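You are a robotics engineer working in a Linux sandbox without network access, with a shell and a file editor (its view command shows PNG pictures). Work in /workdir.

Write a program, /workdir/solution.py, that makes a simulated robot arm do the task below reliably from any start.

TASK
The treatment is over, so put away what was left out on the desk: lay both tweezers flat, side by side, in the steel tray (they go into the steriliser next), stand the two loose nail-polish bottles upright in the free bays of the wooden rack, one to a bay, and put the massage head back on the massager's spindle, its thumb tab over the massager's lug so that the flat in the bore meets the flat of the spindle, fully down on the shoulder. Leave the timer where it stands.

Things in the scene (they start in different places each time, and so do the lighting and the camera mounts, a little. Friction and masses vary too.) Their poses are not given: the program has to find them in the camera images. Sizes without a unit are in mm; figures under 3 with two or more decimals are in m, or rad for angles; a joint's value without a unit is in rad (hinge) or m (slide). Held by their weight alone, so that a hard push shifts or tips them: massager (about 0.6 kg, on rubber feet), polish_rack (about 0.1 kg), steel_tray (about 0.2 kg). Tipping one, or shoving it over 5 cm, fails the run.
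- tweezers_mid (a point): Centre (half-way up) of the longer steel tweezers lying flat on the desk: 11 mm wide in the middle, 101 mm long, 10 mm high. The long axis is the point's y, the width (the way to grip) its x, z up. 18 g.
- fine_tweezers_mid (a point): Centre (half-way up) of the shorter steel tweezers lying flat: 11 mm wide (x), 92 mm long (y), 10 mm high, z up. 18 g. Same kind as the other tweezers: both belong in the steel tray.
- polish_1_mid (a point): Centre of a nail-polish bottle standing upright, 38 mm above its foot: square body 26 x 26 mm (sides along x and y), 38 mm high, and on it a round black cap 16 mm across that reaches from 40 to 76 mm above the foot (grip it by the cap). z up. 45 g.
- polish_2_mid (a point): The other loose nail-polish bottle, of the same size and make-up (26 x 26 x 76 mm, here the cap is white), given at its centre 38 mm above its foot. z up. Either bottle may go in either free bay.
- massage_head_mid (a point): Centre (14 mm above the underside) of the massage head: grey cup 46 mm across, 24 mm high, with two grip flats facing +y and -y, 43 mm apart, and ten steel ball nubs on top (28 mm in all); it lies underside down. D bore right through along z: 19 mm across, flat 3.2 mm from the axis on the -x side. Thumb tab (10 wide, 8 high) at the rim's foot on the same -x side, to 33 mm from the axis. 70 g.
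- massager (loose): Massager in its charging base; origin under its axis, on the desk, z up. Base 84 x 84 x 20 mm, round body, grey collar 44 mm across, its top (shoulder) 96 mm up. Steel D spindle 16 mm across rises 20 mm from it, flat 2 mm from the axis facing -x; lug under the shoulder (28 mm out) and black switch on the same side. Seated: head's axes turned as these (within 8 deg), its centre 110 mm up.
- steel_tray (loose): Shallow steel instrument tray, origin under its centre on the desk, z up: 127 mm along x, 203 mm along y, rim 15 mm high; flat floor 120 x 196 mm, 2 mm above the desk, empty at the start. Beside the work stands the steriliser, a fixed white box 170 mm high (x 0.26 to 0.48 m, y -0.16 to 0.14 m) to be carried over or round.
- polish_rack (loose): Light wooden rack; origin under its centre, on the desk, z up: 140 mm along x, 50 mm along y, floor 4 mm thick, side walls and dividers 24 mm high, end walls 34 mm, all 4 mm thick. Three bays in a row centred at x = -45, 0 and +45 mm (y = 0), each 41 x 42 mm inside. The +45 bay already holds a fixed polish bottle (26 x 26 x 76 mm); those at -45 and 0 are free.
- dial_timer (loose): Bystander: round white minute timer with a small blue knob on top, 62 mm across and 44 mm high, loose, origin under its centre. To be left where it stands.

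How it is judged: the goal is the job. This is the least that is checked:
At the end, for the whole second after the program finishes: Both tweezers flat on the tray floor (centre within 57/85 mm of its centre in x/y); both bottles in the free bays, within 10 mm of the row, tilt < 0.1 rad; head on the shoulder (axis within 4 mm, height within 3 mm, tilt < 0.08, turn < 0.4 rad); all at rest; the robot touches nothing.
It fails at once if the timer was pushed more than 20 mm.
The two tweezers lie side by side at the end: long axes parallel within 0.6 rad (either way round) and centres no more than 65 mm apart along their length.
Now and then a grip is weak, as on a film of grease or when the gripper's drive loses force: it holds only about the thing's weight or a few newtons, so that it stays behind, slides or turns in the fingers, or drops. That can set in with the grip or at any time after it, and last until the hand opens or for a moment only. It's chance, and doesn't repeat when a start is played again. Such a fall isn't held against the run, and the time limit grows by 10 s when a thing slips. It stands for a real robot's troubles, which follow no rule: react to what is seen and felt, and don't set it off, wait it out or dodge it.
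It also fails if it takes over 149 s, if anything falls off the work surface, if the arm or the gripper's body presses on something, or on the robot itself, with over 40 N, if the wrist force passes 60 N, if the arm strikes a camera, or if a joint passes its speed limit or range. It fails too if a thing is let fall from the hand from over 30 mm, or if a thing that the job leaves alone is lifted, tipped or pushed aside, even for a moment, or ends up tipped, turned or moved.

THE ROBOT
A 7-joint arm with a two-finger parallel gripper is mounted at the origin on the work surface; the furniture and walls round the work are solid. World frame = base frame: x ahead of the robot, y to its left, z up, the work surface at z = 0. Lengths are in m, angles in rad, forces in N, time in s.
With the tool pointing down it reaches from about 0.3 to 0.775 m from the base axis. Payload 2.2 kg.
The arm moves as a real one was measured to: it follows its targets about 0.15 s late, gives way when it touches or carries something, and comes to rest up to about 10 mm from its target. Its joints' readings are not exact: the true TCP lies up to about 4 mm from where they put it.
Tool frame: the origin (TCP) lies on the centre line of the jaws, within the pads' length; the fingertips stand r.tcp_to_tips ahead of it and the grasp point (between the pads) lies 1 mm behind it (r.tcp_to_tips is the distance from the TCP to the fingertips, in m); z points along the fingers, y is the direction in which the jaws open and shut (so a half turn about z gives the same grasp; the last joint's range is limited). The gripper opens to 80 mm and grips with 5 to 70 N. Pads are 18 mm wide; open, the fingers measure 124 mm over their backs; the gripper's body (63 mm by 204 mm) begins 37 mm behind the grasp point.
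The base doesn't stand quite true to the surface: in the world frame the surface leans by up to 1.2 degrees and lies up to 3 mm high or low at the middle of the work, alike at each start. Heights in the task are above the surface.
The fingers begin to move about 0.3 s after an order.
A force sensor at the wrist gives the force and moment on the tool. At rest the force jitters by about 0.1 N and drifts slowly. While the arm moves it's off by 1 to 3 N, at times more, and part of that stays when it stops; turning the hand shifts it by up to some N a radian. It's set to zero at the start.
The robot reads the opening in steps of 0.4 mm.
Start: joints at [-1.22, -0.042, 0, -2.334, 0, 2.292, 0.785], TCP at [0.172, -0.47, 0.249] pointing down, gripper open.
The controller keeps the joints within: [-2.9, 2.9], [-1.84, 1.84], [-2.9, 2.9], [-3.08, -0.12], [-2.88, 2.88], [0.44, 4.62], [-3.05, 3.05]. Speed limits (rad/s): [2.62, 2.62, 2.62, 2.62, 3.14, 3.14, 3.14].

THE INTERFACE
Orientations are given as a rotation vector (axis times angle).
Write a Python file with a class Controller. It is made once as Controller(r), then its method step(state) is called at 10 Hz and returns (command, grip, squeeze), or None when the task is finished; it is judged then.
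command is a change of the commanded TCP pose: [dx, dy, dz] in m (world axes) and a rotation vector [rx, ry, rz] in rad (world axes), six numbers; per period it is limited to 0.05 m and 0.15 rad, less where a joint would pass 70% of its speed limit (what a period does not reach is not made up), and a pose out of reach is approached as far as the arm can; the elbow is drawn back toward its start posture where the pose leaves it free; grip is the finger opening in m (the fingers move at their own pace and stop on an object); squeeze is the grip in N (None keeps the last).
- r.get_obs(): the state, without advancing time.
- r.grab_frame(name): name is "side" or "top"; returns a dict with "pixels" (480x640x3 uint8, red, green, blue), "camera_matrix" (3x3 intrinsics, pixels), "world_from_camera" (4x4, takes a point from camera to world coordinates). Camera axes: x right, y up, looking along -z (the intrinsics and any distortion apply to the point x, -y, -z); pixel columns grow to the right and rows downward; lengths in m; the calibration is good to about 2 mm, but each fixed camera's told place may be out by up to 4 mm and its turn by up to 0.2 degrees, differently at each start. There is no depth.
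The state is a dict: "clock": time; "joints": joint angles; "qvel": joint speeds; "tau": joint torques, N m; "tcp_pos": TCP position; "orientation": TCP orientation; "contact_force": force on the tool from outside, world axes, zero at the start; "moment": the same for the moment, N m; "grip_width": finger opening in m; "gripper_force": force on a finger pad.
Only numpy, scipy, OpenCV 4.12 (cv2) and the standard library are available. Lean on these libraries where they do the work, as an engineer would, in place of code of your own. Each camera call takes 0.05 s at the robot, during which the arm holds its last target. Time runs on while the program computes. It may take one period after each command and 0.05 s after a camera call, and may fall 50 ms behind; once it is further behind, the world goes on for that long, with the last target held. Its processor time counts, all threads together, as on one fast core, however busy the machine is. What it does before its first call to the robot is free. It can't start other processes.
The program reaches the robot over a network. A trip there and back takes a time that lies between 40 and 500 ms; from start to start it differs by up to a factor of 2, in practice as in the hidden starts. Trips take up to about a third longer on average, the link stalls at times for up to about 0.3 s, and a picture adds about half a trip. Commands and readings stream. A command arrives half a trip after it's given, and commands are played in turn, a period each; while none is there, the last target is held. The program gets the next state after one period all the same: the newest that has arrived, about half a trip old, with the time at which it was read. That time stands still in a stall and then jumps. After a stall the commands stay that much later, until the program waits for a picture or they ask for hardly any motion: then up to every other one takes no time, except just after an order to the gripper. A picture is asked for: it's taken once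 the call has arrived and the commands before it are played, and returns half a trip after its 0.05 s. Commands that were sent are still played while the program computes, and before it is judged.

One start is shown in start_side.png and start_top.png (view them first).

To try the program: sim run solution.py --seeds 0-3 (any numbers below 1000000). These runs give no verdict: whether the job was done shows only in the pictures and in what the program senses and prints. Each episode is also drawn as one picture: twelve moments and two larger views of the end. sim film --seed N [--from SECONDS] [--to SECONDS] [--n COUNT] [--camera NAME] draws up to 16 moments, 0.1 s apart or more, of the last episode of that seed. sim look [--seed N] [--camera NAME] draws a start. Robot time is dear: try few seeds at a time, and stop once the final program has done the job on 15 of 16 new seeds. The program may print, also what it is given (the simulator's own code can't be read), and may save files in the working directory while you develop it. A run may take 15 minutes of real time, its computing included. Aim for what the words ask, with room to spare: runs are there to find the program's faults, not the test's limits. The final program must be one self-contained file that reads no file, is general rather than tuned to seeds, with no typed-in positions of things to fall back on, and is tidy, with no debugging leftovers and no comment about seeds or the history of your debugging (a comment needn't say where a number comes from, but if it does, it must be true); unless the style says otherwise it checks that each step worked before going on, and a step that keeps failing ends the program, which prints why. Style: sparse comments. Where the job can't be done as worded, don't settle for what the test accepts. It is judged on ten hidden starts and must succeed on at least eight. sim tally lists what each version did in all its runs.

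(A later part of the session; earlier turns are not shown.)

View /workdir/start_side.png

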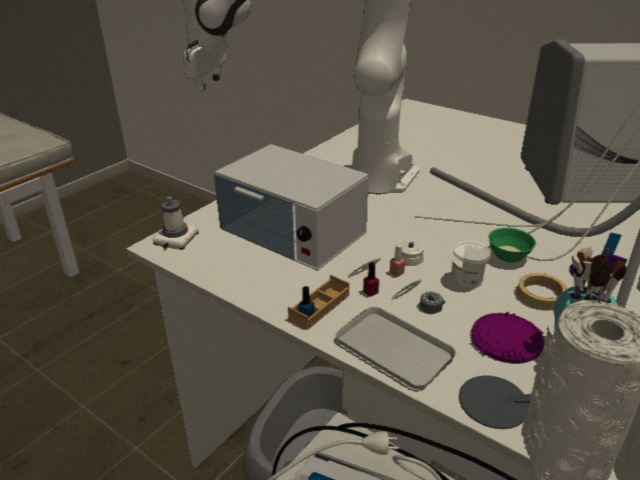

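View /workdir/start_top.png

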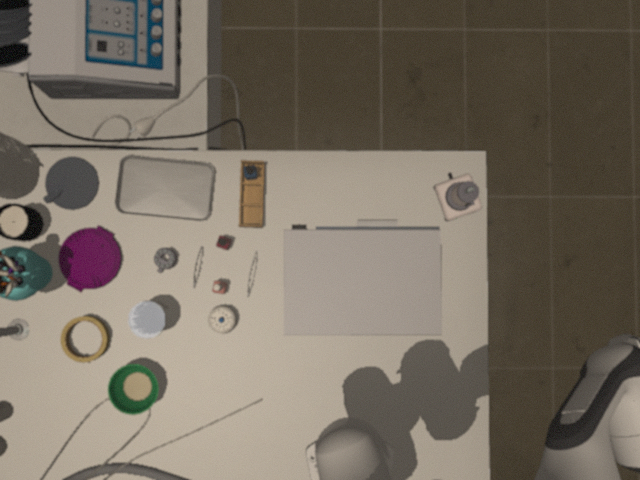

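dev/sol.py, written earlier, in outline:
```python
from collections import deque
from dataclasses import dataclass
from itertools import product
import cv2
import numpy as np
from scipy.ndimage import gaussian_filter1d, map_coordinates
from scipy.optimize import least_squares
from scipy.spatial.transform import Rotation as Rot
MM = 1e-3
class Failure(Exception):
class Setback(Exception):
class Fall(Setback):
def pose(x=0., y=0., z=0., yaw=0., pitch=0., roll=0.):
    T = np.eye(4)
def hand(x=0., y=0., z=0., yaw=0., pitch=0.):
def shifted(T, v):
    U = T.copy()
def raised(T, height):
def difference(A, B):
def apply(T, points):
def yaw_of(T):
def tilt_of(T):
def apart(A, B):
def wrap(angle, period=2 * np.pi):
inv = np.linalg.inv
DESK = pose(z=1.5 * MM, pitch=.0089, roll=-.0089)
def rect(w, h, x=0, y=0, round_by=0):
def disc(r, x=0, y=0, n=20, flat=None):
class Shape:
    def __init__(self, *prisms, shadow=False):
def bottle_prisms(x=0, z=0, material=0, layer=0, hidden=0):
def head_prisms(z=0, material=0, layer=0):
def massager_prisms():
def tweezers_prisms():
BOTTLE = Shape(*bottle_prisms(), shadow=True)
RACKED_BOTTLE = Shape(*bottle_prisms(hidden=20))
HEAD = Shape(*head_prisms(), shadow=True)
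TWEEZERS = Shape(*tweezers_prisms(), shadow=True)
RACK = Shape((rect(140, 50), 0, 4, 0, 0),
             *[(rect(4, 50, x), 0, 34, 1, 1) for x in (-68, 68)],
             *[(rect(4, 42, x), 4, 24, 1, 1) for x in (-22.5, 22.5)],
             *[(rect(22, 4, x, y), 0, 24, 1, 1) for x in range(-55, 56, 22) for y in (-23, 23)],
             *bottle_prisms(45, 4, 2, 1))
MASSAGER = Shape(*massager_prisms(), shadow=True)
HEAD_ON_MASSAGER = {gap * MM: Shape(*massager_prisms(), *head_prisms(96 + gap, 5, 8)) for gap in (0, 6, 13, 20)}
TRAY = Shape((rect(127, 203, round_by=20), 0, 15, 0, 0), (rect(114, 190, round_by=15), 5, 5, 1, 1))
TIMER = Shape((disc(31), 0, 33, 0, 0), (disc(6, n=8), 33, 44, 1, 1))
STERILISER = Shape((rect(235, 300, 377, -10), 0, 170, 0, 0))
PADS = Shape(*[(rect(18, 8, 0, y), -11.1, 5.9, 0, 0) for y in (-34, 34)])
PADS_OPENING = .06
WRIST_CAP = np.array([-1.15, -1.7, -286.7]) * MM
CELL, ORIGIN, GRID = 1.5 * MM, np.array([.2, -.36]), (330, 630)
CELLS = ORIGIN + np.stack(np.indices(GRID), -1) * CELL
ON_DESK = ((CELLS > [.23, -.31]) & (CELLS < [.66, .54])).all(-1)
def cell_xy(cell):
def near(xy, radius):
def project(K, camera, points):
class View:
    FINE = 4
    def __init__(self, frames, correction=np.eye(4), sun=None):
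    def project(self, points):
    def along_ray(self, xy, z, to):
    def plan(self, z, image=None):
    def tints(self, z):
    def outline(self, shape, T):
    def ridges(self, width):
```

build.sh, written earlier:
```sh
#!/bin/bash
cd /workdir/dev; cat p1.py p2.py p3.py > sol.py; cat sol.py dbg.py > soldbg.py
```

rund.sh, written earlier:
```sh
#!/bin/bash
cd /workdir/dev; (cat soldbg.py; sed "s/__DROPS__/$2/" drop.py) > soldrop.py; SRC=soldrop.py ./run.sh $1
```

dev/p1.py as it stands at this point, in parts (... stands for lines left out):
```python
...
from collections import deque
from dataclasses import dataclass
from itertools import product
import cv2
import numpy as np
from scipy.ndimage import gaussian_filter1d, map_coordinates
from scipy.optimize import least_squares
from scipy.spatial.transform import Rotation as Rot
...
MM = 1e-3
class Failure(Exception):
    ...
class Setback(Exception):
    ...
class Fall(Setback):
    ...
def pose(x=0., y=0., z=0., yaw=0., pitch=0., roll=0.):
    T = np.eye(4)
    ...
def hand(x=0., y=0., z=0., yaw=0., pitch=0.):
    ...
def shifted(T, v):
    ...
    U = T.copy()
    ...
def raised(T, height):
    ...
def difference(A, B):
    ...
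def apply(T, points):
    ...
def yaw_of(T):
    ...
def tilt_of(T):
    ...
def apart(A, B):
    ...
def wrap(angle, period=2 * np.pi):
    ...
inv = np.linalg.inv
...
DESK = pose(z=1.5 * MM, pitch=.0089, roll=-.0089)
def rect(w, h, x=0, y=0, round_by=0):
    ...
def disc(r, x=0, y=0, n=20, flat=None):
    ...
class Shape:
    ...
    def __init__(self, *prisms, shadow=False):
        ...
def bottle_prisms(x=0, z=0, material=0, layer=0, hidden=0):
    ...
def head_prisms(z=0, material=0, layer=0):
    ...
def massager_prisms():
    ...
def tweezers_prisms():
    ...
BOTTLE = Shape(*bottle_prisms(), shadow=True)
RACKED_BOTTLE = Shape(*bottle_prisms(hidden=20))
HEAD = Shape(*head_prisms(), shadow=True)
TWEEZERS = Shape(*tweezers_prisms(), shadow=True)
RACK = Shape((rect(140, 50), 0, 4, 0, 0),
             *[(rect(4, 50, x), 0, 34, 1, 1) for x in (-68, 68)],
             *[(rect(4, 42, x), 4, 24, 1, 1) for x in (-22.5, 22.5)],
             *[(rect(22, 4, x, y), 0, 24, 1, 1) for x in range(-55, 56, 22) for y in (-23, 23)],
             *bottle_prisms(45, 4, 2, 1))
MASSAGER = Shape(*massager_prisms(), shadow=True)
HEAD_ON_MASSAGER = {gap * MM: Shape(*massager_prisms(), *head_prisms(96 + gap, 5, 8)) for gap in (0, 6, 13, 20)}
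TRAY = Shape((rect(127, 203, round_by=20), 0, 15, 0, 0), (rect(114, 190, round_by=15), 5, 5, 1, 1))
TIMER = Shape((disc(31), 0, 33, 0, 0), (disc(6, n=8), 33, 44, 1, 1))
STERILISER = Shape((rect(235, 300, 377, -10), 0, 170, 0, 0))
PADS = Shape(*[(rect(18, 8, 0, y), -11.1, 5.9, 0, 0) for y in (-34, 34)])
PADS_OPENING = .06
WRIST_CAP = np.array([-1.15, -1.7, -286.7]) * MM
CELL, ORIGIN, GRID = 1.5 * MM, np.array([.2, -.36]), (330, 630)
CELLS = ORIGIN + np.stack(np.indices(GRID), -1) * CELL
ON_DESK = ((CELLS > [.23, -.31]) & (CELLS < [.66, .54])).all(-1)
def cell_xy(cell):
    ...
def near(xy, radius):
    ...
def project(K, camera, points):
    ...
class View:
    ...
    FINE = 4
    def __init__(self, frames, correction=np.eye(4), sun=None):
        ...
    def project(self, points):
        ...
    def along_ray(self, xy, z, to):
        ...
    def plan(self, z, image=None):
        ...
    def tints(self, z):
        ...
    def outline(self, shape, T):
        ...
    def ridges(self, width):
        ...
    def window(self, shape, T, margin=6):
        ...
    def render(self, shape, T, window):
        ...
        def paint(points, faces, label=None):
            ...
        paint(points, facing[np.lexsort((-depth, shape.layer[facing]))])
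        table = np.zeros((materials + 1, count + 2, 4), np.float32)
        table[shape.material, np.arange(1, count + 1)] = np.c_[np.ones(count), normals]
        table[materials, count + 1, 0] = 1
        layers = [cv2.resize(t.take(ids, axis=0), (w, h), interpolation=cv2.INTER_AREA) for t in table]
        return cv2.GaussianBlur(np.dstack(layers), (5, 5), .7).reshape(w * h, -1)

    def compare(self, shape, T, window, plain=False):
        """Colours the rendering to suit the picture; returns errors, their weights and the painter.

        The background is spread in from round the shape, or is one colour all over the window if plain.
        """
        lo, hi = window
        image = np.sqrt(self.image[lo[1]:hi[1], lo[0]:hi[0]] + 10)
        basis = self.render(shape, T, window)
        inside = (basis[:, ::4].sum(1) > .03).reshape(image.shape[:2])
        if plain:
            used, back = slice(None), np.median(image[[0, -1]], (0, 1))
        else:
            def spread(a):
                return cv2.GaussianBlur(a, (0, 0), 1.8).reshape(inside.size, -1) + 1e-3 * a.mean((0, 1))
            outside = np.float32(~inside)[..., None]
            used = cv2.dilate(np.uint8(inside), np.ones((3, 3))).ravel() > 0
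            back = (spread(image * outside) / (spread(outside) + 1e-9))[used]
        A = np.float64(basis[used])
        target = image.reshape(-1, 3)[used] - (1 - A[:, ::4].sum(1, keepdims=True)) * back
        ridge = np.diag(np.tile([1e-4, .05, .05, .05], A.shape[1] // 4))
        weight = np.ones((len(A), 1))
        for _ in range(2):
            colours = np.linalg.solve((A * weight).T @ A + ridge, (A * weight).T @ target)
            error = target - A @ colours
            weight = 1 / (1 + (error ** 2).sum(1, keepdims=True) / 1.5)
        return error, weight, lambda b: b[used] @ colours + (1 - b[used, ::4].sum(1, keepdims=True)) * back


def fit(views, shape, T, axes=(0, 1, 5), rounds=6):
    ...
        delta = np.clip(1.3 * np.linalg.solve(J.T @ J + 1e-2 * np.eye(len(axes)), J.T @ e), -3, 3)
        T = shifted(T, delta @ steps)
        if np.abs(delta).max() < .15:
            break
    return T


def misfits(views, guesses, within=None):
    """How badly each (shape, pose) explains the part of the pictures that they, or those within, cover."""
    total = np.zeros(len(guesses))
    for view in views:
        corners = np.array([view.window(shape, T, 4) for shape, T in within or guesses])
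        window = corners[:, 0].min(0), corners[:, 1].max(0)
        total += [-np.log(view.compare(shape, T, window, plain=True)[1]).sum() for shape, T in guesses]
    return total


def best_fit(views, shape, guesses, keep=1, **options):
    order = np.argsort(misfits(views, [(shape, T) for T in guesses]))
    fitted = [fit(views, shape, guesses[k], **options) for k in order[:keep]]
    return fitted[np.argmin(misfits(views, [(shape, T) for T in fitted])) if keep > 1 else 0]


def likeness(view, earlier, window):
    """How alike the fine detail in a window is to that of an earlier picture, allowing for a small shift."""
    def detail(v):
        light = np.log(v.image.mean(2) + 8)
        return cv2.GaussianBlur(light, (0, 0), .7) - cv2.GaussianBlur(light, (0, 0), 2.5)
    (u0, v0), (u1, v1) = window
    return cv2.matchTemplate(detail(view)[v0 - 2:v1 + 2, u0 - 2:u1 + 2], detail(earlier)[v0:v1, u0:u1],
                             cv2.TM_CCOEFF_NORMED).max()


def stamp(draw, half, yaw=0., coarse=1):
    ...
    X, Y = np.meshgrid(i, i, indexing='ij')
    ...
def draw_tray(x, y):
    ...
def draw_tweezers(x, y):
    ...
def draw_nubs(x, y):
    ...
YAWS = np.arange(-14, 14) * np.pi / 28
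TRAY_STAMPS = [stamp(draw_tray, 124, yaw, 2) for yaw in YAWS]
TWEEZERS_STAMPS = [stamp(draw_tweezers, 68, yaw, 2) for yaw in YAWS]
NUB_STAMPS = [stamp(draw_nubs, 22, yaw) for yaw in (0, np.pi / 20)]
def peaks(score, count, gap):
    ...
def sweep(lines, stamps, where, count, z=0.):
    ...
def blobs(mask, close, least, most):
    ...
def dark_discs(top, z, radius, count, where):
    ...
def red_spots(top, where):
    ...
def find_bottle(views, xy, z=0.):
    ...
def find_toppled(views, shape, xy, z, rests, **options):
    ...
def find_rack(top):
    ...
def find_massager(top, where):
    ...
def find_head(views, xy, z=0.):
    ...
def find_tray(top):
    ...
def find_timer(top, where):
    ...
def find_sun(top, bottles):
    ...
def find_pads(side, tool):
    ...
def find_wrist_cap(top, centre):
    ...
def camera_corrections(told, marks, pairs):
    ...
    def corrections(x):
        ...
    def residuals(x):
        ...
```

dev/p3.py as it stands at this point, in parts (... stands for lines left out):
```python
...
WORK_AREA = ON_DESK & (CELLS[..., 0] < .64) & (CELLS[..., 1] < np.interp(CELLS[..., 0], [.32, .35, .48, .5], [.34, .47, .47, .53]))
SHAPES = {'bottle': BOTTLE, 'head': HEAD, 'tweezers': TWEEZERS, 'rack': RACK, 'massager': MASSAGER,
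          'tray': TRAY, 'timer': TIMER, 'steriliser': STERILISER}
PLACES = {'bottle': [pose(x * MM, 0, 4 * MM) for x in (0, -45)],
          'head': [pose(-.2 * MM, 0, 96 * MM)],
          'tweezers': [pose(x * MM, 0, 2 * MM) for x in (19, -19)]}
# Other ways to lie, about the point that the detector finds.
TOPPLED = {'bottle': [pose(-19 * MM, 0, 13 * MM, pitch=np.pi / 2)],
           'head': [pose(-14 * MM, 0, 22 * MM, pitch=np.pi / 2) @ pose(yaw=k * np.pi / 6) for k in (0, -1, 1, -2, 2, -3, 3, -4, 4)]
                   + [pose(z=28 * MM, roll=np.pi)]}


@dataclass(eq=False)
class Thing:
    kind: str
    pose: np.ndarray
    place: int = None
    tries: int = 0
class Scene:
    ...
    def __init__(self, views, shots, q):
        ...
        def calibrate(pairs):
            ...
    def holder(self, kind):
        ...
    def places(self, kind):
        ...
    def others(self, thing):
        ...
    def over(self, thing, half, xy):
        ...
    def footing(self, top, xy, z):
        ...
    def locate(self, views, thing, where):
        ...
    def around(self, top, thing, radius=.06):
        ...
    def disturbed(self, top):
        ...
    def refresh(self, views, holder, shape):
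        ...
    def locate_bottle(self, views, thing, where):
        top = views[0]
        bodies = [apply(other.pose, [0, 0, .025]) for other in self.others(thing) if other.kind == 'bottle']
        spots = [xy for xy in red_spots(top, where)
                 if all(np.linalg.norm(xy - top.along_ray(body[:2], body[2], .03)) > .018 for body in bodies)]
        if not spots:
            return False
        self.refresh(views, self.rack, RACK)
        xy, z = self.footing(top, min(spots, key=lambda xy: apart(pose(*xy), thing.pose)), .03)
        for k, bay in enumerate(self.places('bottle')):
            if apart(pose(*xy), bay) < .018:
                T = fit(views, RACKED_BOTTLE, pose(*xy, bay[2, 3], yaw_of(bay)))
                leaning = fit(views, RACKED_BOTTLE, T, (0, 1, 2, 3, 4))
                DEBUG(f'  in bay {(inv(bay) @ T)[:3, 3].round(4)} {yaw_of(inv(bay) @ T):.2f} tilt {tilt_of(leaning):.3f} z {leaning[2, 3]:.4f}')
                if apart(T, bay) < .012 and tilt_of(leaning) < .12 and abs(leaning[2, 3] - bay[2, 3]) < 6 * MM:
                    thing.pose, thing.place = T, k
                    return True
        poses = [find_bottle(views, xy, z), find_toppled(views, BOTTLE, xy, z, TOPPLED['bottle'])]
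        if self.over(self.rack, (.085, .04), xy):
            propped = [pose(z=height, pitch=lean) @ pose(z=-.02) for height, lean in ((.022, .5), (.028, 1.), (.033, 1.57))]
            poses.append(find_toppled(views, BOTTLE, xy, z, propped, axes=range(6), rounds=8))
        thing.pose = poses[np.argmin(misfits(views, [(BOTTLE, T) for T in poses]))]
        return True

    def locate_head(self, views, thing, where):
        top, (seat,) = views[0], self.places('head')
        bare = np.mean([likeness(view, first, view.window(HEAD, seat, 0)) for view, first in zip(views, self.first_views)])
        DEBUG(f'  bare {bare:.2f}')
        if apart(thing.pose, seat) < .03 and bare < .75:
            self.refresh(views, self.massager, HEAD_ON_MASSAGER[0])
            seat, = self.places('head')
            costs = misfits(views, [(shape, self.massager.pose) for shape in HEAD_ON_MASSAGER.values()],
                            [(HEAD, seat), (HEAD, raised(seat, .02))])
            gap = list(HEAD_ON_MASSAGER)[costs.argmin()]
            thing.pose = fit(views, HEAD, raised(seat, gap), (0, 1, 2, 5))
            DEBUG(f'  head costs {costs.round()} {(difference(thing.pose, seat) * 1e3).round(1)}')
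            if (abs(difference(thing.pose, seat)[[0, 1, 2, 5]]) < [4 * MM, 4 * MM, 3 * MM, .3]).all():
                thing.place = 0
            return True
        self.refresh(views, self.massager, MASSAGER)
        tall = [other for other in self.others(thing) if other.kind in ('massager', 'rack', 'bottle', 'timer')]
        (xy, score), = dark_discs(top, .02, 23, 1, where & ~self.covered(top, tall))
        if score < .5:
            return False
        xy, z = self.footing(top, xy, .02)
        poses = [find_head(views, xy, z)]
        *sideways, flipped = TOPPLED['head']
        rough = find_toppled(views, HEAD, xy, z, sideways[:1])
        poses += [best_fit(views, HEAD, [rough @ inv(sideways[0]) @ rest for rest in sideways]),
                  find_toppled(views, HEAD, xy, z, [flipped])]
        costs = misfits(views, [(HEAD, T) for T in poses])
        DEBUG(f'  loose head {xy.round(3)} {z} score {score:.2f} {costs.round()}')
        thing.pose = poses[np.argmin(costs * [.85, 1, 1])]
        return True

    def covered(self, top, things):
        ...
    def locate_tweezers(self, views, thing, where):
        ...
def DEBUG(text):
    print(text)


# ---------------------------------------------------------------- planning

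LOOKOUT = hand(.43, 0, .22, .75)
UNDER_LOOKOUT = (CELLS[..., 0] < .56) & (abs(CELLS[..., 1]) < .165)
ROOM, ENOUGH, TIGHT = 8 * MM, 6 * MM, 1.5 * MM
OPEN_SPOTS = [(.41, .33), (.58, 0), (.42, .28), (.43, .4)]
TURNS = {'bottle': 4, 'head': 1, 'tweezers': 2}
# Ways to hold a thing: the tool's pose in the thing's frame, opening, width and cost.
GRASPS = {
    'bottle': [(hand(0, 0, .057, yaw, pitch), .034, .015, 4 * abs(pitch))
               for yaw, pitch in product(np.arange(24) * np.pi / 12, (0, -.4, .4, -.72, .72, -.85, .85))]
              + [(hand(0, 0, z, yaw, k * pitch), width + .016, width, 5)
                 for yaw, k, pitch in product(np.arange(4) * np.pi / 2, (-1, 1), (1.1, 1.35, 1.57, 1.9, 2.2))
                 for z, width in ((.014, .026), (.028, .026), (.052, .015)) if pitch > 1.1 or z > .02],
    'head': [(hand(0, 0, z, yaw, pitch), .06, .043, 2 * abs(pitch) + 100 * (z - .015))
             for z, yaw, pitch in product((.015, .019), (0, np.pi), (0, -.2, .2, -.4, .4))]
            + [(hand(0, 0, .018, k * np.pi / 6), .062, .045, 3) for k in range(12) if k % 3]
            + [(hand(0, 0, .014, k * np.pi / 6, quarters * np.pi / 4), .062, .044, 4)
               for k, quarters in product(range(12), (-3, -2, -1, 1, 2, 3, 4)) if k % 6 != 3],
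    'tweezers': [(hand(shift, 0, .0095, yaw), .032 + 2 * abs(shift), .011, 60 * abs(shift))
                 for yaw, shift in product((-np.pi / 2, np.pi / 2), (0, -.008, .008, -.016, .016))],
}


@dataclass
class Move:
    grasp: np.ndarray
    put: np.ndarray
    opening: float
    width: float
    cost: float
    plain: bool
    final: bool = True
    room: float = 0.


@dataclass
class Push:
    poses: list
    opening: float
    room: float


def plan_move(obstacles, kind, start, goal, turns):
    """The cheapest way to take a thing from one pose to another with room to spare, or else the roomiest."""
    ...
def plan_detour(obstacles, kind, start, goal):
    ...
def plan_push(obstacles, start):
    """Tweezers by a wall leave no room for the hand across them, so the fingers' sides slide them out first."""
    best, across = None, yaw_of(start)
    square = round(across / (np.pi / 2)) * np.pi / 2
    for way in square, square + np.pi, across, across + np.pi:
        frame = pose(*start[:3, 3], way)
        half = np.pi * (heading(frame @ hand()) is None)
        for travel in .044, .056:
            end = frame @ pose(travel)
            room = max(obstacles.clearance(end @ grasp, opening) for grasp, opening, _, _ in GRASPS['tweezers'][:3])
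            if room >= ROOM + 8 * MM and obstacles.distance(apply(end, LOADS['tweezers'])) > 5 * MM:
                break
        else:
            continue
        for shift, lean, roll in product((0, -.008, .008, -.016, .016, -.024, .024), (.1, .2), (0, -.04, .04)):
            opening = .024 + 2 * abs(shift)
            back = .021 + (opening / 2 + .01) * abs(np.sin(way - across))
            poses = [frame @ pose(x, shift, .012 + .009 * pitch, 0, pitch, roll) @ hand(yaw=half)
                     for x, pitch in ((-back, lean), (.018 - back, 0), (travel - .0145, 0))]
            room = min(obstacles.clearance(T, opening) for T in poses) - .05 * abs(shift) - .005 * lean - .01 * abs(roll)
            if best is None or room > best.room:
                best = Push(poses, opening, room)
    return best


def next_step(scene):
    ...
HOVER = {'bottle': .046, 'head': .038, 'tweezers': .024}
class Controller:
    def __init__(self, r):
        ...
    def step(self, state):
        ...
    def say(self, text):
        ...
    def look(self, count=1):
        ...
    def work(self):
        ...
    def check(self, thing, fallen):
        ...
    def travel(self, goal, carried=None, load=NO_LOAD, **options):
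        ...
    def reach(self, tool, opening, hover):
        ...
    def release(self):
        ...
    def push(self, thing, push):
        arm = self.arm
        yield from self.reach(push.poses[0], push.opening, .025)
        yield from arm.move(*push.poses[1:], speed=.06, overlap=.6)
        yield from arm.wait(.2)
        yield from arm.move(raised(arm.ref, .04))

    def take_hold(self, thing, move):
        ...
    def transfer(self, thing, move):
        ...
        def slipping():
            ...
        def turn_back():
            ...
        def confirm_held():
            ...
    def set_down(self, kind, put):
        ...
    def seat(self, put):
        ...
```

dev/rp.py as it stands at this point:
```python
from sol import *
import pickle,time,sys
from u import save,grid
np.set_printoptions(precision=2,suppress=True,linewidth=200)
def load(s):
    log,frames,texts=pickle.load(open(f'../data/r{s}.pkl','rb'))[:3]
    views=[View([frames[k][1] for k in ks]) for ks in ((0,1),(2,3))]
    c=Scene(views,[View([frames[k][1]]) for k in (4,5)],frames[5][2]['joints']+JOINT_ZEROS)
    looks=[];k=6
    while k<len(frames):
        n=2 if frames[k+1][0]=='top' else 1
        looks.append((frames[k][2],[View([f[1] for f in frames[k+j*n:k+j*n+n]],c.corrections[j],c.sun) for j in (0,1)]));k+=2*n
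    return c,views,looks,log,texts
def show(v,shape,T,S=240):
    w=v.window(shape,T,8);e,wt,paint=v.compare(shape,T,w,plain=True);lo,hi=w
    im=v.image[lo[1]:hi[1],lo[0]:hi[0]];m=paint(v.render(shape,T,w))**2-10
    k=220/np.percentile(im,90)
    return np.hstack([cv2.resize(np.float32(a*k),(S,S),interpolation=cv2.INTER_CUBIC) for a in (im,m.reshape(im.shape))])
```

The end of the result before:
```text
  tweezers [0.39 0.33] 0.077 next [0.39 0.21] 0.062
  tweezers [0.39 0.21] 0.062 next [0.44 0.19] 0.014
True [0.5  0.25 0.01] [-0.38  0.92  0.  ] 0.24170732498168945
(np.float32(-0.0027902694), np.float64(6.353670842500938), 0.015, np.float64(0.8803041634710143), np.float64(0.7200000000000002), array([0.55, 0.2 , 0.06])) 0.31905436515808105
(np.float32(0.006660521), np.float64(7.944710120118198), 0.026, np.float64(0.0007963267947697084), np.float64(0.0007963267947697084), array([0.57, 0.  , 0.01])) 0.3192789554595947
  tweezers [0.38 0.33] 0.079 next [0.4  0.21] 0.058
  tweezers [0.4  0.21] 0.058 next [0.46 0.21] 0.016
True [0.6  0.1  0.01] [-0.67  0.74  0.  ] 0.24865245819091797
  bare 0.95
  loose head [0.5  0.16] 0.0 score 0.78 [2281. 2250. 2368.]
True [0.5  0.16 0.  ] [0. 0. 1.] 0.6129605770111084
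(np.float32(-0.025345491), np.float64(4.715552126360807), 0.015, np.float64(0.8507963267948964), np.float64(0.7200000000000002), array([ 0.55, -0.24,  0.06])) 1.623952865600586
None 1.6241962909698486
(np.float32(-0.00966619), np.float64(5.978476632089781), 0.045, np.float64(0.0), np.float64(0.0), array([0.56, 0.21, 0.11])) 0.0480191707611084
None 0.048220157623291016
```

```bash
cd /workdir/dev && ./rund.sh 3 "{1:1.6,3:1.3}" 2>&1 | tail -60
```

```text
seed 3: ran (97.42 s, 2.67 s of it while the program computed)
  peaks (forces smoothed over 0.04 s; joint_speed as a share of its limit): {'wrist_N': 8.2, 'joint_speed': 0.55}
  printed:
      tweezers [0.393 0.331] 0.077 next [0.393 0.211] 0.062
      tweezers [0.393 0.211] 0.062 next [0.444 0.193] 0.014
      4.5 head Move room 0.0107 at [0.407 0.39  0.   ] 0.40 tilt 0.00 cost 1.74 yaw 0.40 pitch 0.00 final True
     10.4  gripped 0.0431 30.0 [-0.0003 -0.0002 -0.0009 -0.0028 -0.0009 -0.0074]
     15.9  entry False [-0.0012  0.0009  0.0147  0.0106 -0.0056  0.0148]
     17.2  put True [-0.0011  0.0007  0.0007  0.0069 -0.0043  0.0113]
      bare 0.43
      head costs [1797. 1968. 2150. 2079.] [-0.5  0.1  0.8  0.   0.  19. ]
     20.1 s  head: in place
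     20.1 bottle Move room 0.0139 at [0.447 0.269 0.   ] -0.40 tilt 0.00 cost 0.83 yaw 0.13 pitch 0.00 final True
     25.1  gripped 0.0147 30.0 [-0.0005 -0.0003 -0.0006 -0.0076 -0.0045 -0.0185]
     26.9 s    INJECTED DROP
     27.1 s    ** pad force 0.00 w 0.0174 at [0.543 0.203 0.1  ]
     27.6  put False [ 0.0002 -0.0001  0.0264  0.0016  0.0065  0.    ]
     28.1 s  bottle: it fell out of the fingers
      in bay [-0.0076 -0.0004  0.    ] -0.05 tilt 0.014 z 0.0024
      tweezers [0.393 0.211] 0.071 next [0.342 0.229] 0.016
     36.6 s  bottle: in place
     36.6 bottle Move room 0.0087 at [0.364 0.268 0.   ] 0.17 tilt 0.00 cost 0.28 yaw 0.95 pitch 0.00 final True
     41.0  gripped 0.0147 29.9 [ 0.0006 -0.0009 -0.0001 -0.0098 -0.0078  0.0028]
     44.7  put True [ 0.0001 -0.0004  0.0004  0.0008 -0.0018  0.0076]
      in bay [-0.0004 -0.0003  0.    ] -0.02 tilt 0.013 z 0.0039
     47.4 s  bottle: in place
     47.4 tweezers Move room 0.0165 at [0.394 0.332 0.   ] 1.49 tilt 0.00 cost 2.51 yaw -0.08 pitch 0.00 final True
     52.2  gripped 0.0102 30.0 [-0.0005 -0.0001 -0.0003 -0.0063 -0.0041 -0.016 ]
     53.7 s    INJECTED DROP
     54.0 s    ** pad force 0.00 w 0.0129 at [0.471 0.361 0.07 ]
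     55.2 s  tweezers: it fell out of the fingers
      tweezers [0.441 0.34 ] 0.082 next [0.54  0.244] 0.035
      tweezers [0.393 0.211] 0.071 next [0.342 0.229] 0.016
     64.3 tweezers Move room 0.0075 at [0.449 0.347 0.   ] -0.88 tilt 0.00 cost 1.36 yaw 0.69 pitch 0.00 final True
     68.8  gripped 0.0106 29.9 [-0.      0.0001 -0.0007 -0.0034 -0.0026 -0.0134]
     72.5  put True [ 0.0004 -0.0002 -0.0007 -0.0064 -0.0034 -0.0157]
      tweezers [0.564 0.403] 0.059 next [0.558 0.349] 0.018
      in tray [-0.0008  0.0087  0.    ] -0.00
     76.0 s  tweezers: in place
     76.0 tweezers Push room 0.0058 at [0.393 0.211 0.   ] 1.38 tilt 0.00
      tweezers [0.396 0.235] 0.070 next [0.366 0.19 ] 0.022
     83.8 tweezers Move room 0.0040 at [0.395 0.236 0.   ] -0.74 tilt 0.00 cost 1.22 yaw 0.83 pitch 0.00 final True
     88.7  gripped 0.0102 30.0 [ 0.     -0.0003  0.0001 -0.0039 -0.0039  0.0013]
     92.0  put True [ 0.0006 -0.0003  0.0007 -0.0056 -0.0052 -0.007 ]
      tweezers [0.528 0.391] 0.068 next [0.519 0.445] 0.017
      in tray [ 0.0012 -0.0025  0.    ] -0.02
     95.4 s  tweezers: in place
     95.4 s  everything is put away
seed 3 drawn, picture: /workdir/pics/film_40_3.png
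```

```bash
cd /workdir && sim film --seed 3 --from 78.5 --to 82.5 --n 12 --camera side; cd dev; python3 - <<'E'
from rp import *
log=pickle.load(open('../data/r3.pkl','rb'))[0]
for st,ref,p,sent,err,trim,op in log:
    if 77.5<st['clock']<82.5: print(round(st['clock'],1),(ref[:3,3]*1e3).round(1),(p[:3,3]*1e3).round(1),np.round(st['contact_force'],1),round(st['grip_width'],4),(difference(p,hand(yaw=yaw_of(p)))[3:]).round(3), round(yaw_of(p),2))
E
```

View /workdir/pics/film_40_3.png

```text
picture: /workdir/pics/part_0_3.png
77.6 [373.6 170.4 193. ] [407.4  67.5 209.5] [-1.5 -1.6 -1.8] 0.0499 [-0.02  0.03 -0.  ] 0.98
77.7 [368.2 186.6 183.7] [397.6  99.8 205.3] [-2.4 -0.8  0.1] 0.0597 [-0.03  0.04 -0.  ] 1.08
77.8 [365.8 194.  166.2] [387.6 130.9 200.7] [1.1 2.8 1.5] 0.0688 [-0.05  0.05 -0.  ] 1.17
77.9 [365.4 195.2 141.1] [377.  163.1 195.2] [-1.3  1.1  2.1] 0.0718 [-0.07  0.06 -0.  ] 1.27
78.0 [365.4 195.2 111.4] [370.1 182.6 189.3] [-0.6  1.   2.3] 0.0718 [-0.08  0.06 -0.  ] 1.32
78.1 [365.4 195.2  82.2] [366.2 194.6 177.8] [-1.4  1.3  1.2] 0.0718 [-0.08  0.06 -0.  ] 1.36
78.2 [365.4 195.2  58.5] [365.1 197.8 158.1] [-0.6  0.1  0.8] 0.0718 [-0.08  0.06 -0.  ] 1.37
78.3 [365.4 195.2  43.8] [363.6 197.5 130.4] [-1.8 -0.7  1.6] 0.0718 [-0.08  0.06 -0.  ] 1.37
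78.4 [365.4 195.2  38.3] [363.4 197.3  97.1] [-3.  -0.9 -0.9] 0.0718 [-0.08  0.07 -0.  ] 1.38
78.5 [365.4 195.2  37.9] [363.8 196.9  67.9] [-4.3 -0.1 -2.6] 0.0718 [-0.08  0.07 -0.  ] 1.38
78.6 [365.4 195.2  36.4] [364.1 196.2  45.2] [-1.2  0.6 -2.3] 0.0718 [-0.08  0.07 -0.  ] 1.37
78.7 [365.4 195.2  33.4] [364.5 195.8  33.5] [-1.4 -1.6 -0.4] 0.0718 [-0.08  0.07 -0.  ] 1.37
78.8 [365.4 195.2  29.4] [365.4 196.2  30.7] [-0.8 -0.7  1.1] 0.0718 [-0.08  0.07 -0.  ] 1.37
78.9 [365.4 195.2  25.4] [366.5 197.2  31.3] [-0.5 -0.6 -0.4] 0.0718 [-0.08  0.07 -0.  ] 1.38
79.0 [365.4 195.2  22.2] [366.6 197.5  31.4] [-0.6 -0.4 -0.1] 0.0718 [-0.08  0.07 -0.  ] 1.38
79.1 [365.4 195.2  20. ] [366.8 197.3  31. ] [-0.6 -0.4  0.6] 0.0718 [-0.08  0.07 -0.  ] 1.38
79.2 [365.4 195.2  18.5] [366.5 197.1  28.9] [-0.7 -0.3  0. ] 0.0718 [-0.08  0.07 -0.  ] 1.38
79.3 [365.4 195.2  17.1] [365.6 196.3  24.7] [-0.6 -0.1 -0. ] 0.0718 [-0.08  0.07 -0.  ] 1.38
79.4 [365.4 195.2  15.7] [364.8 195.6  21. ] [-0.6 -0.7  0.2] 0.0718 [-0.08  0.07 -0.  ] 1.38
79.5 [365.4 195.2  14.3] [364.4 195.2  18.5] [-0.8 -0.8  0.1] 0.0718 [-0.08  0.07 -0.  ] 1.38
79.6 [365.4 195.2  12.9] [364.4 195.1  17.4] [-0.4 -0.3  0.2] 0.0718 [-0.08  0.07 -0.  ] 1.38
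79.7 [365.4 195.2  12.9] [364.4 195.1  16.6] [-0.6 -0.3 -0.1] 0.0718 [-0.08  0.06 -0.  ] 1.38
79.8 [365.4 195.2  12.9] [364.3 195.1  15.7] [-0.4 -0.1 -0.1] 0.0718 [-0.09  0.06 -0.  ] 1.38
79.9 [365.4 195.2  12.9] [364.3 195.1  14.5] [ 0.  -0.4  0.3] 0.0718 [-0.09  0.06 -0.  ] 1.38
80.0 [365.6 195.9  12.9] [364.4 194.9  13.5] [-0.5 -0.3  0.1] 0.0718 [-0.09  0.06 -0.  ] 1.38
80.1 [366.2 199.5  12.7] [364.5 194.8  13.2] [-0.6 -0.4  0.1] 0.0718 [-0.09  0.06 -0.  ] 1.38
80.2 [367.4 205.2  12.4] [364.8 194.8  13.3] [-0.7 -0.2  0.4] 0.0718 [-0.09  0.06 -0.  ] 1.38
80.3 [368.6 211.4  12.1] [365.2 195.2  13.5] [-0.8 -0.8 -0.2] 0.0718 [-0.09  0.06 -0.  ] 1.38
80.4 [369.6 216.7  12. ] [366.  197.9  13.8] [-1.1 -0.3 -0.3] 0.0718 [-0.08  0.05 -0.  ] 1.38
80.5 [370.5 221.3  12. ] [366.8 202.9  13.8] [-0.5 -0.5 -0.2] 0.0718 [-0.06  0.05 -0.  ] 1.39
80.6 [371.6 226.8  12. ] [367.6 209.1  13.2] [-0.9  0.7  0.7] 0.0718 [-0.03  0.04 -0.  ] 1.39
80.7 [372.7 232.7  12. ] [368.4 213.4  12.4] [-0.9 -0.2  0.8] 0.0718 [-0.01  0.04 -0.  ] 1.39
80.8 [373.8 237.9  12. ] [369.7 217.4  12.1] [-1.3 -0.2 -0.3] 0.0718 [-0.    0.04 -0.  ] 1.38
80.9 [374.5 241.8  12. ] [371.5 222.4  12.3] [-1.1  0.4 -0.4] 0.0718 [ 0.    0.04 -0.  ] 1.38
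81.0 [375. 244.  12.] [372.9 227.5  12.3] [-0.8 -0.   1.1] 0.0718 [ 0.01  0.04 -0.  ] 1.38
81.1 [375.1 244.7  12. ] [374.  233.5  12.4] [-1.7 -0.6  1.4] 0.0718 [0.01 0.04 0.  ] 1.38
81.2 [375.1 244.7  12. ] [374.5 238.8  12.4] [-0.4 -0.  -0.1] 0.0718 [0.01 0.04 0.  ] 1.38
81.3 [375.1 244.7  12. ] [374.5 242.5  12.2] [-1.2 -0.9  0.2] 0.0718 [0.01 0.04 0.  ] 1.38
81.4 [375.1 244.7  12. ] [374.3 244.4  12. ] [-1.  -0.1  0.2] 0.0718 [0.01 0.04 0.  ] 1.38
81.5 [375.1 244.7  14.6] [374.2 244.7  11.9] [-0.7 -0.2  0.1] 0.0718 [0.01 0.04 0.  ] 1.38
81.6 [375.1 244.7  25.8] [374.2 244.7  11.9] [-0.6 -0.1 -0. ] 0.0718 [0.01 0.04 0.  ] 1.38
81.7 [375.1 244.7  40.8] [374.4 244.7  12. ] [-0.5 -0.2  0.2] 0.0718 [0.01 0.04 0.  ] 1.38
81.8 [375.1 244.7  50.5] [374.4 244.6  12.2] [-0.6 -0.5 -0.9] 0.0718 [0.01 0.04 0.  ] 1.38
81.9 [375.1 244.7  52. ] [374.9 244.5  16.3] [-1.2 -0.6 -3.1] 0.0718 [0.01 0.04 0.  ] 1.38
82.0 [375.1 244.7  53.6] [376.1 244.   27.8] [-1.1 -0.4 -1.2] 0.0718 [ 0.01  0.04 -0.  ] 1.38
82.1 [375.1 244.7  62.7] [377.4 244.   43.2] [-0.9  0.2  1.3] 0.0718 [ 0.01  0.04 -0.  ] 1.38
82.2 [375.1 244.7  81.4] [377.  243.6  54.1] [-0.2 -0.9  2.4] 0.0718 [ 0.01  0.03 -0.  ] 1.38
82.3 [375.1 244.7 107.4] [375.2 242.7  57.1] [-0.8 -0.4  0.6] 0.0718 [ 0.01  0.03 -0.  ] 1.38
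82.4 [375.1 244.7 136.1] [374.1 242.1  58.3] [-1.2 -0.1 -0.8] 0.0718 [ 0.    0.04 -0.  ] 1.38
82.5 [375.2 244.4 161.9] [374.9 242.5  66.8] [ 0.1 -0.4 -0.4] 0.0718 [ 0.    0.04 -0.  ] 1.38
```

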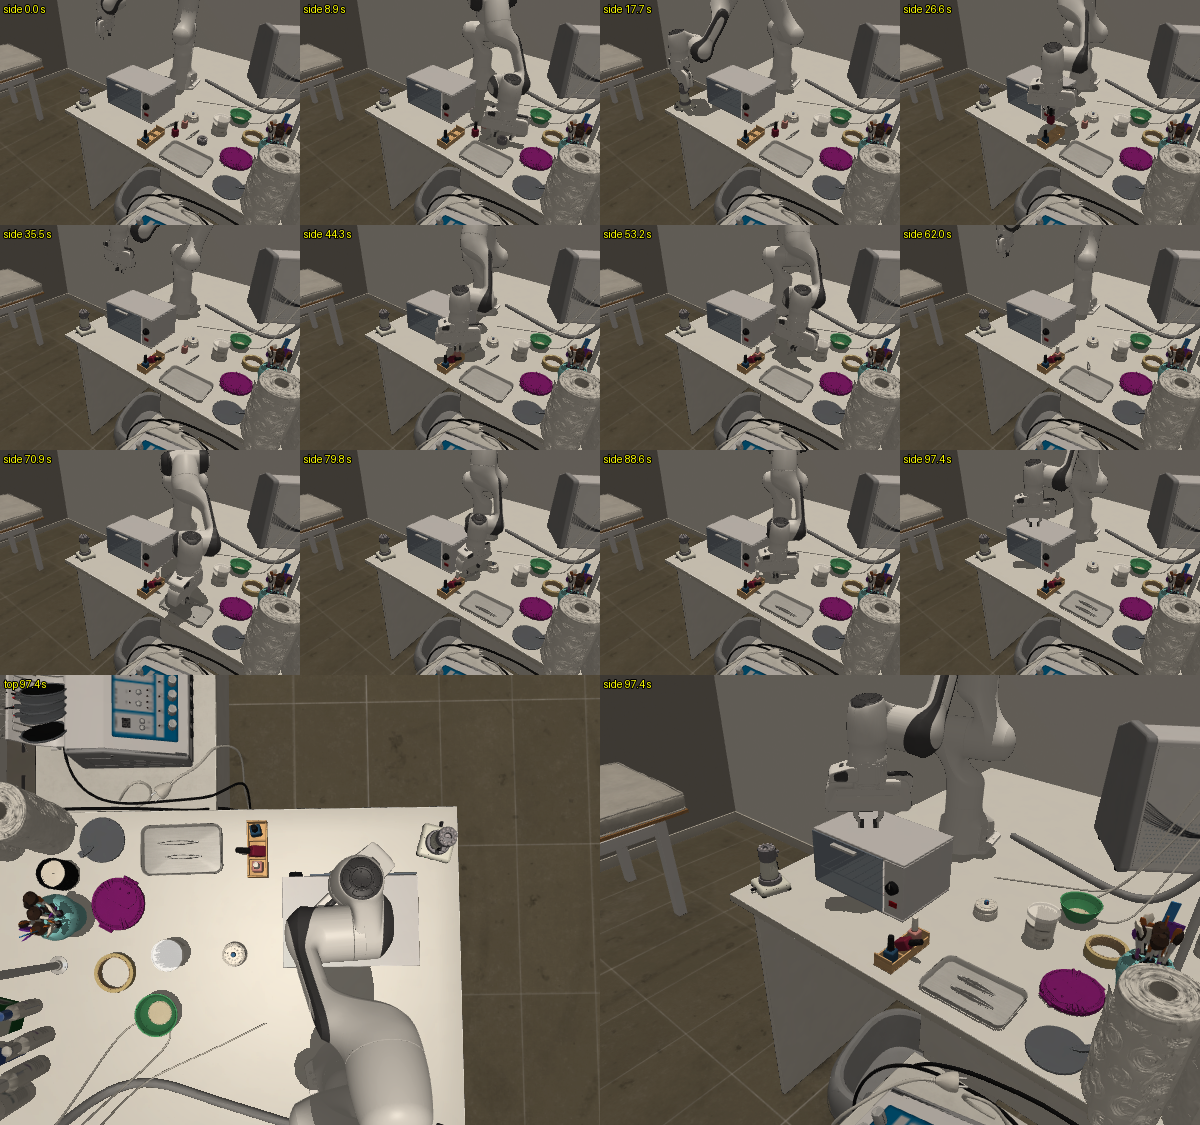

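```bash
cd /workdir/dev && cp ../data/r3.pkl ../data/r903.pkl && python3 - <<'E'
s=open('p1.py').read()
old=s[s.index("    def compare(self"):s.index("        A = np.float64(basis[used])")]
new='''    def roots(self, window):
        (u0, v0), (u1, v1) = window
        return np.sqrt(self.image[v0:v1, u0:u1] + 10)

    def compare(self, shape, T, window, back=None):
        """Colours the rendering to suit the picture; returns errors, their weights and the painter.

        Unless it is given for the whole window, the background is spread in from round the shape.
        """
        image, basis, used = self.roots(window), self.render(shape, T, window), slice(None)
        if back is None:
            def spread(a):
                return cv2.GaussianBlur(a, (0, 0), 1.8).reshape(inside.size, -1) + 1e-3 * a.mean((0, 1))
            inside = (basis[:, ::4].sum(1) > .03).reshape(image.shape[:2])
            outside = np.float32(~inside)[..., None]
            used = cv2.dilate(np.uint8(inside), np.ones((3, 3))).ravel() > 0
            back = (spread(image * outside) / (spread(outside) + 1e-9))[used]
'''
s=s.replace(old,new)
old=s[s.index("def misfits"):s.index("def likeness")]
new='''def misfits(views, guesses, within=None, empty=None):
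    """How badly each (shape, pose) explains the part of the pictures that they, or those within, cover.

    The background is taken from the empty views, if there are any, or else to be of one colour.
    """
    total = np.zeros(len(guesses))
    for k, view in enumerate(views):
        corners = np.array([view.window(shape, T, 4) for shape, T in within or guesses])
        window = corners[:, 0].min(0), corners[:, 1].max(0)
        back = empty[k].roots(window).reshape(-1, 3) if empty else np.median(view.roots(window)[[0, -1]], (0, 1))
        total += [-np.log(view.compare(shape, T, window, back)[1]).sum() for shape, T in guesses]
    return total


def best_fit(views, shape, guesses, keep=1, empty=None, **options):
    order = np.argsort(misfits(views, [(shape, T) for T in guesses], empty=empty))
    fitted = [fit(views, shape, guesses[k], **options) for k in order[:keep]]
    return fitted[np.argmin(misfits(views, [(shape, T) for T in fitted], empty=empty)) if keep > 1 else 0]


'''
s=s.replace(old,new)
open('p1.py','w').write(s)

s=open('p3.py').read()
old=s[s.index("        for k, bay in enumerate(self.places('bottle')):"):s.index("    def locate_head")]
new='''        if not self.over(self.rack, (.085, .04), xy):
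            poses = [find_bottle(views, xy, z), find_toppled(views, BOTTLE, xy, z, TOPPLED['bottle'])]
            thing.pose = poses[np.argmin(misfits(views, [(BOTTLE, T) for T in poses]))]
            return True
        propped = find_toppled(views, BOTTLE, xy, z, PROPPED, empty=self.first_views, axes=range(6), rounds=5)
        upright = fit(views, RACKED_BOTTLE, pose(*xy, z, yaw_of(self.rack.pose)))
        leaning = fit(views, RACKED_BOTTLE, upright, (0, 1, 2, 3, 4))
        costs = misfits(views, [(RACKED_BOTTLE, leaning), (BOTTLE, propped)], empty=self.first_views)
        DEBUG(f'  bay {(inv(self.rack.pose) @ upright)[:3, 3].round(4)} tilt {tilt_of(leaning):.3f} z {leaning[2, 3]:.4f} costs {costs.round()} propped {tilt_of(propped):.2f}')
        if costs[1] < costs[0] and tilt_of(propped) > .3:
            thing.pose = propped
        elif tilt_of(leaning) > .12 or abs(leaning[2, 3] - z) > 6 * MM:
            thing.pose = leaning
        else:
            thing.pose = upright
            thing.place = next((k for k, bay in enumerate(self.places('bottle')) if apart(upright, bay) < .012), None)
        return True

'''
s=s.replace(old,new)
s=s.replace('''                   + [pose(z=28 * MM, roll=np.pi)]}
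''','''                   + [pose(z=28 * MM, roll=np.pi)]}
PROPPED = [pose(z=height, pitch=lean) @ pose(z=-.02) for height, lean in ((.022, .5), (.028, 1.), (.033, 1.57))]
''')
s=s.replace('''            opening = .024 + 2 * abs(shift)
            back = .021 + (opening / 2 + .01) * abs(np.sin(way - across))
''','''            back = .021 + (abs(shift) + PUSH_OPENING / 2 + .01) * abs(np.sin(way - across))
''')
s=s.replace("room = min(obstacles.clearance(T, opening) for T in poses)","room = min(obstacles.clearance(T, PUSH_OPENING) for T in poses)")
s=s.replace("best = Push(poses, opening, room)","best = Push(poses, room)")
s=s.replace("    poses: list\n    opening: float\n","    poses: list\n")
s=s.replace("push.poses[0], push.opening,","push.poses[0], PUSH_OPENING,")
s=s.replace("OPEN_SPOTS =","PUSH_OPENING = .042\nOPEN_SPOTS =")
open('p3.py','w').write(s)
s=open('rp.py').read()
s=s.replace("v.compare(shape,T,w,plain=True)","v.compare(shape,T,w,np.median(v.roots(w)[[0,-1]],(0,1)))")
open('rp.py','w').write(s)
E
./build.sh; ls -la ../data/r*.pkl | grep -v run_; cat > t14.py <<'E'
from rp import *
import sol
ims=[]
for s in map(int,sys.argv[1:]):
    try: c,views,looks,log,texts=load(s)
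    except Exception as e: print(s,'bad',e); continue
    print('== ',s)
    for st,vs in looks:
        for bay in c.places('bottle'):
            th=c.loose[1];th.pose=bay;c.loose[2].pose=pose(0,0);t=time.time()
            if c.locate(vs,th,near(bay[:2,3],.022)): print('     ',round(st['clock'],1),th.place,round(tilt_of(th.pose),2),round(time.time()-t,2))
E
OMP_NUM_THREADS=1 python3 t14.py 903 1 5 16 6 | grep -v tweez
```

```text
-rw-r--r-- 1 agent agent 21285289 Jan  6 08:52 ../data/r0.pkl
-rw-r--r-- 1 agent agent 19382109 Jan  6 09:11 ../data/r1.pkl
-rw-r--r-- 1 agent agent 17455704 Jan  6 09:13 ../data/r16.pkl
-rw-r--r-- 1 agent agent 17481728 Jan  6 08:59 ../data/r17.pkl
-rw-r--r-- 1 agent agent 17453832 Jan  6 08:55 ../data/r2.pkl
-rw-r--r-- 1 agent agent 23164766 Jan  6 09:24 ../data/r3.pkl
-rw-r--r-- 1 agent agent 19518617 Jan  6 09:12 ../data/r5.pkl
-rw-r--r-- 1 agent agent 21226818 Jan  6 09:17 ../data/r6.pkl
-rw-r--r-- 1 agent agent 23164766 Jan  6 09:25 ../data/r903.pkl
==  903
  bay [-0.01 -0.    0.  ] tilt 0.014 z 0.0024 costs [2103.  858.] propped 0.96
      32.8 None 0.96 0.33
  bay [-0.01  0.    0.  ] tilt 0.069 z 0.0022 costs [2602. 1356.] propped 0.95
      47.6 None 0.95 0.33
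  bay [-0.05 -0.    0.  ] tilt 0.013 z 0.0039 costs [2489. 2530.] propped 1.59
      47.6 1 0.0 0.31
  bay [-0.01  0.    0.  ] tilt 0.034 z 0.0032 costs [2530. 1236.] propped 0.95
      60.4 None 0.95 0.33
  bay [-0.05 -0.    0.  ] tilt 0.010 z 0.0035 costs [2385. 2454.] propped 1.61
      60.4 1 0.0 0.32
  bay [-0.01 -0.    0.  ] tilt 0.031 z 0.0036 costs [2615. 1331.] propped 0.95
      76.4 None 0.95 0.33
  bay [-0.05 -0.    0.  ] tilt 0.010 z 0.0038 costs [2477. 2509.] propped 1.61
      76.4 1 0.0 0.31
  bay [-0.01  0.    0.  ] tilt 0.018 z 0.0030 costs [2573. 1399.] propped 0.94
      84.2 None 0.94 0.34
  bay [-0.05 -0.    0.  ] tilt 0.008 z 0.0037 costs [2475. 2545.] propped 1.58
      84.2 1 0.0 0.31
  bay [-0.01  0.    0.  ] tilt 0.013 z 0.0031 costs [2575. 1338.] propped 0.94
      95.7 None 0.94 0.32
  bay [-0.05 -0.    0.  ] tilt 0.007 z 0.0038 costs [2446. 2517.] propped 1.59
      95.7 1 0.0 0.29
==  1
  bay [0. 0. 0.] tilt 0.026 z 0.0022 costs [ 691. 1151.] propped 0.46
      42.5 0 0.0 0.3
  bay [0. 0. 0.] tilt 0.018 z 0.0028 costs [1529. 1922.] propped 0.91
      53.4 0 0.0 0.37
  bay [-0.04  0.    0.  ] tilt 0.036 z 0.0033 costs [2008. 2116.] propped 0.99
      53.4 1 0.0 0.33
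  bay [0. 0. 0.] tilt 0.013 z 0.0029 costs [1566. 1967.] propped 0.96
      66.6 0 0.0 0.32
  bay [-0.04  0.    0.  ] tilt 0.029 z 0.0034 costs [2018. 2094.] propped 0.99
      66.6 1 0.0 0.32
  bay [0. 0. 0.] tilt 0.012 z 0.0032 costs [1556. 1939.] propped 0.93
      74.6 0 0.0 0.33
  bay [-0.04  0.    0.  ] tilt 0.017 z 0.0033 costs [2021. 2085.] propped 0.98
      74.6 1 0.0 0.32
  bay [0. 0. 0.] tilt 0.016 z 0.0030 costs [1544. 1950.] propped 0.94
      86.5 0 0.0 0.35
  bay [-0.04  0.    0.  ] tilt 0.029 z 0.0032 costs [2344. 2268.] propped 1.48
      86.5 None 1.48 0.33
==  5
  bay [0. 0. 0.] tilt 0.074 z 0.0021 costs [522. 905.] propped 0.52
      20.6 0 0.0 0.3
  bay [0. 0. 0.] tilt 0.089 z 0.0022 costs [ 758. 1165.] propped 0.42
      36.0 0 0.0 0.3
  bay [-0.04  0.    0.  ] tilt 0.040 z 0.0029 costs [487. 862.] propped 0.52
      36.0 1 0.0 0.28
  bay [0. 0. 0.] tilt 0.078 z 0.0019 costs [ 687. 1104.] propped 0.49
      49.8 0 0.0 0.3
  bay [-0.04  0.    0.  ] tilt 0.032 z 0.0030 costs [542. 893.] propped 0.50
      49.8 1 0.0 0.29
  bay [0. 0. 0.] tilt 0.085 z 0.0020 costs [ 755. 1144.] propped 0.40
      63.8 0 0.0 0.3
  bay [-0.04  0.    0.  ] tilt 0.039 z 0.0031 costs [486. 849.] propped 0.52
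      63.8 1 0.0 0.28
  bay [0. 0. 0.] tilt 0.090 z 0.0024 costs [ 754. 1135.] propped 0.39
      77.9 0 0.0 0.29
  bay [-0.04  0.    0.  ] tilt 0.034 z 0.0030 costs [494. 855.] propped 0.52
      77.9 1 0.0 0.27
  bay [0. 0. 0.] tilt 0.093 z 0.0018 costs [ 744. 1120.] propped 0.39
      85.7 0 0.0 0.29
  bay [-0.04  0.    0.  ] tilt 0.027 z 0.0030 costs [551. 904.] propped 0.52
      85.7 1 0.0 0.26
  bay [0. 0. 0.] tilt 0.081 z 0.0020 costs [ 700. 1098.] propped 0.50
      99.0 0 0.0 0.3
  bay [-0.04  0.    0.  ] tilt 0.031 z 0.0030 costs [551. 910.] propped 0.51
      99.0 1 0.0 0.29
==  16
  bay [0. 0. 0.] tilt 0.016 z 0.0032 costs [ 655. 1124.] propped 0.42
      17.1 0 0.0 0.29
  bay [0. 0. 0.] tilt 0.021 z 0.0028 costs [1659. 1997.] propped 1.53
      30.9 0 0.0 0.31
  bay [-0.04 -0.    0.  ] tilt 0.010 z 0.0036 costs [1491. 1649.] propped 0.45
      30.9 1 0.0 0.29
  bay [0. 0. 0.] tilt 0.027 z 0.0035 costs [1625. 2001.] propped 1.53
      43.9 0 0.0 0.33
  bay [-0.04 -0.    0.  ] tilt 0.004 z 0.0038 costs [2310. 2227.] propped 1.52
      43.9 None 1.52 0.28
  bay [0. 0. 0.] tilt 0.018 z 0.0033 costs [1653. 1988.] propped 1.52
      59.2 0 0.0 0.33
  bay [-0.04 -0.    0.  ] tilt 0.008 z 0.0036 costs [2313. 2241.] propped 1.53
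      59.2 None 1.53 0.29
  bay [0. 0. 0.] tilt 0.019 z 0.0034 costs [1561. 1978.] propped 0.89
      67.2 0 0.0 0.31
  bay [-0.04 -0.    0.  ] tilt 0.003 z 0.0036 costs [2306. 2225.] propped 1.52
      67.2 None 1.52 0.28
  bay [0. 0. 0.] tilt 0.008 z 0.0031 costs [1556. 1993.] propped 0.93
      79.7 0 0.0 0.32
  bay [-0.04 -0.    0.  ] tilt 0.007 z 0.0037 costs [2312. 2247.] propped 1.53
      79.7 None 1.53 0.31
==  6
  bay [0. 0. 0.] tilt 0.039 z 0.0036 costs [381. 667.] propped 0.38
      54.3 0 0.0 0.29
  bay [0. 0. 0.] tilt 0.035 z 0.0037 costs [398. 687.] propped 0.39
      66.9 0 0.0 0.3
  bay [0. 0. 0.] tilt 0.039 z 0.0035 costs [398. 694.] propped 0.40
      76.6 0 0.0 0.28
  bay [0. 0. 0.] tilt 0.036 z 0.0036 costs [388. 668.] propped 0.37
      89.2 0 0.0 0.28
```

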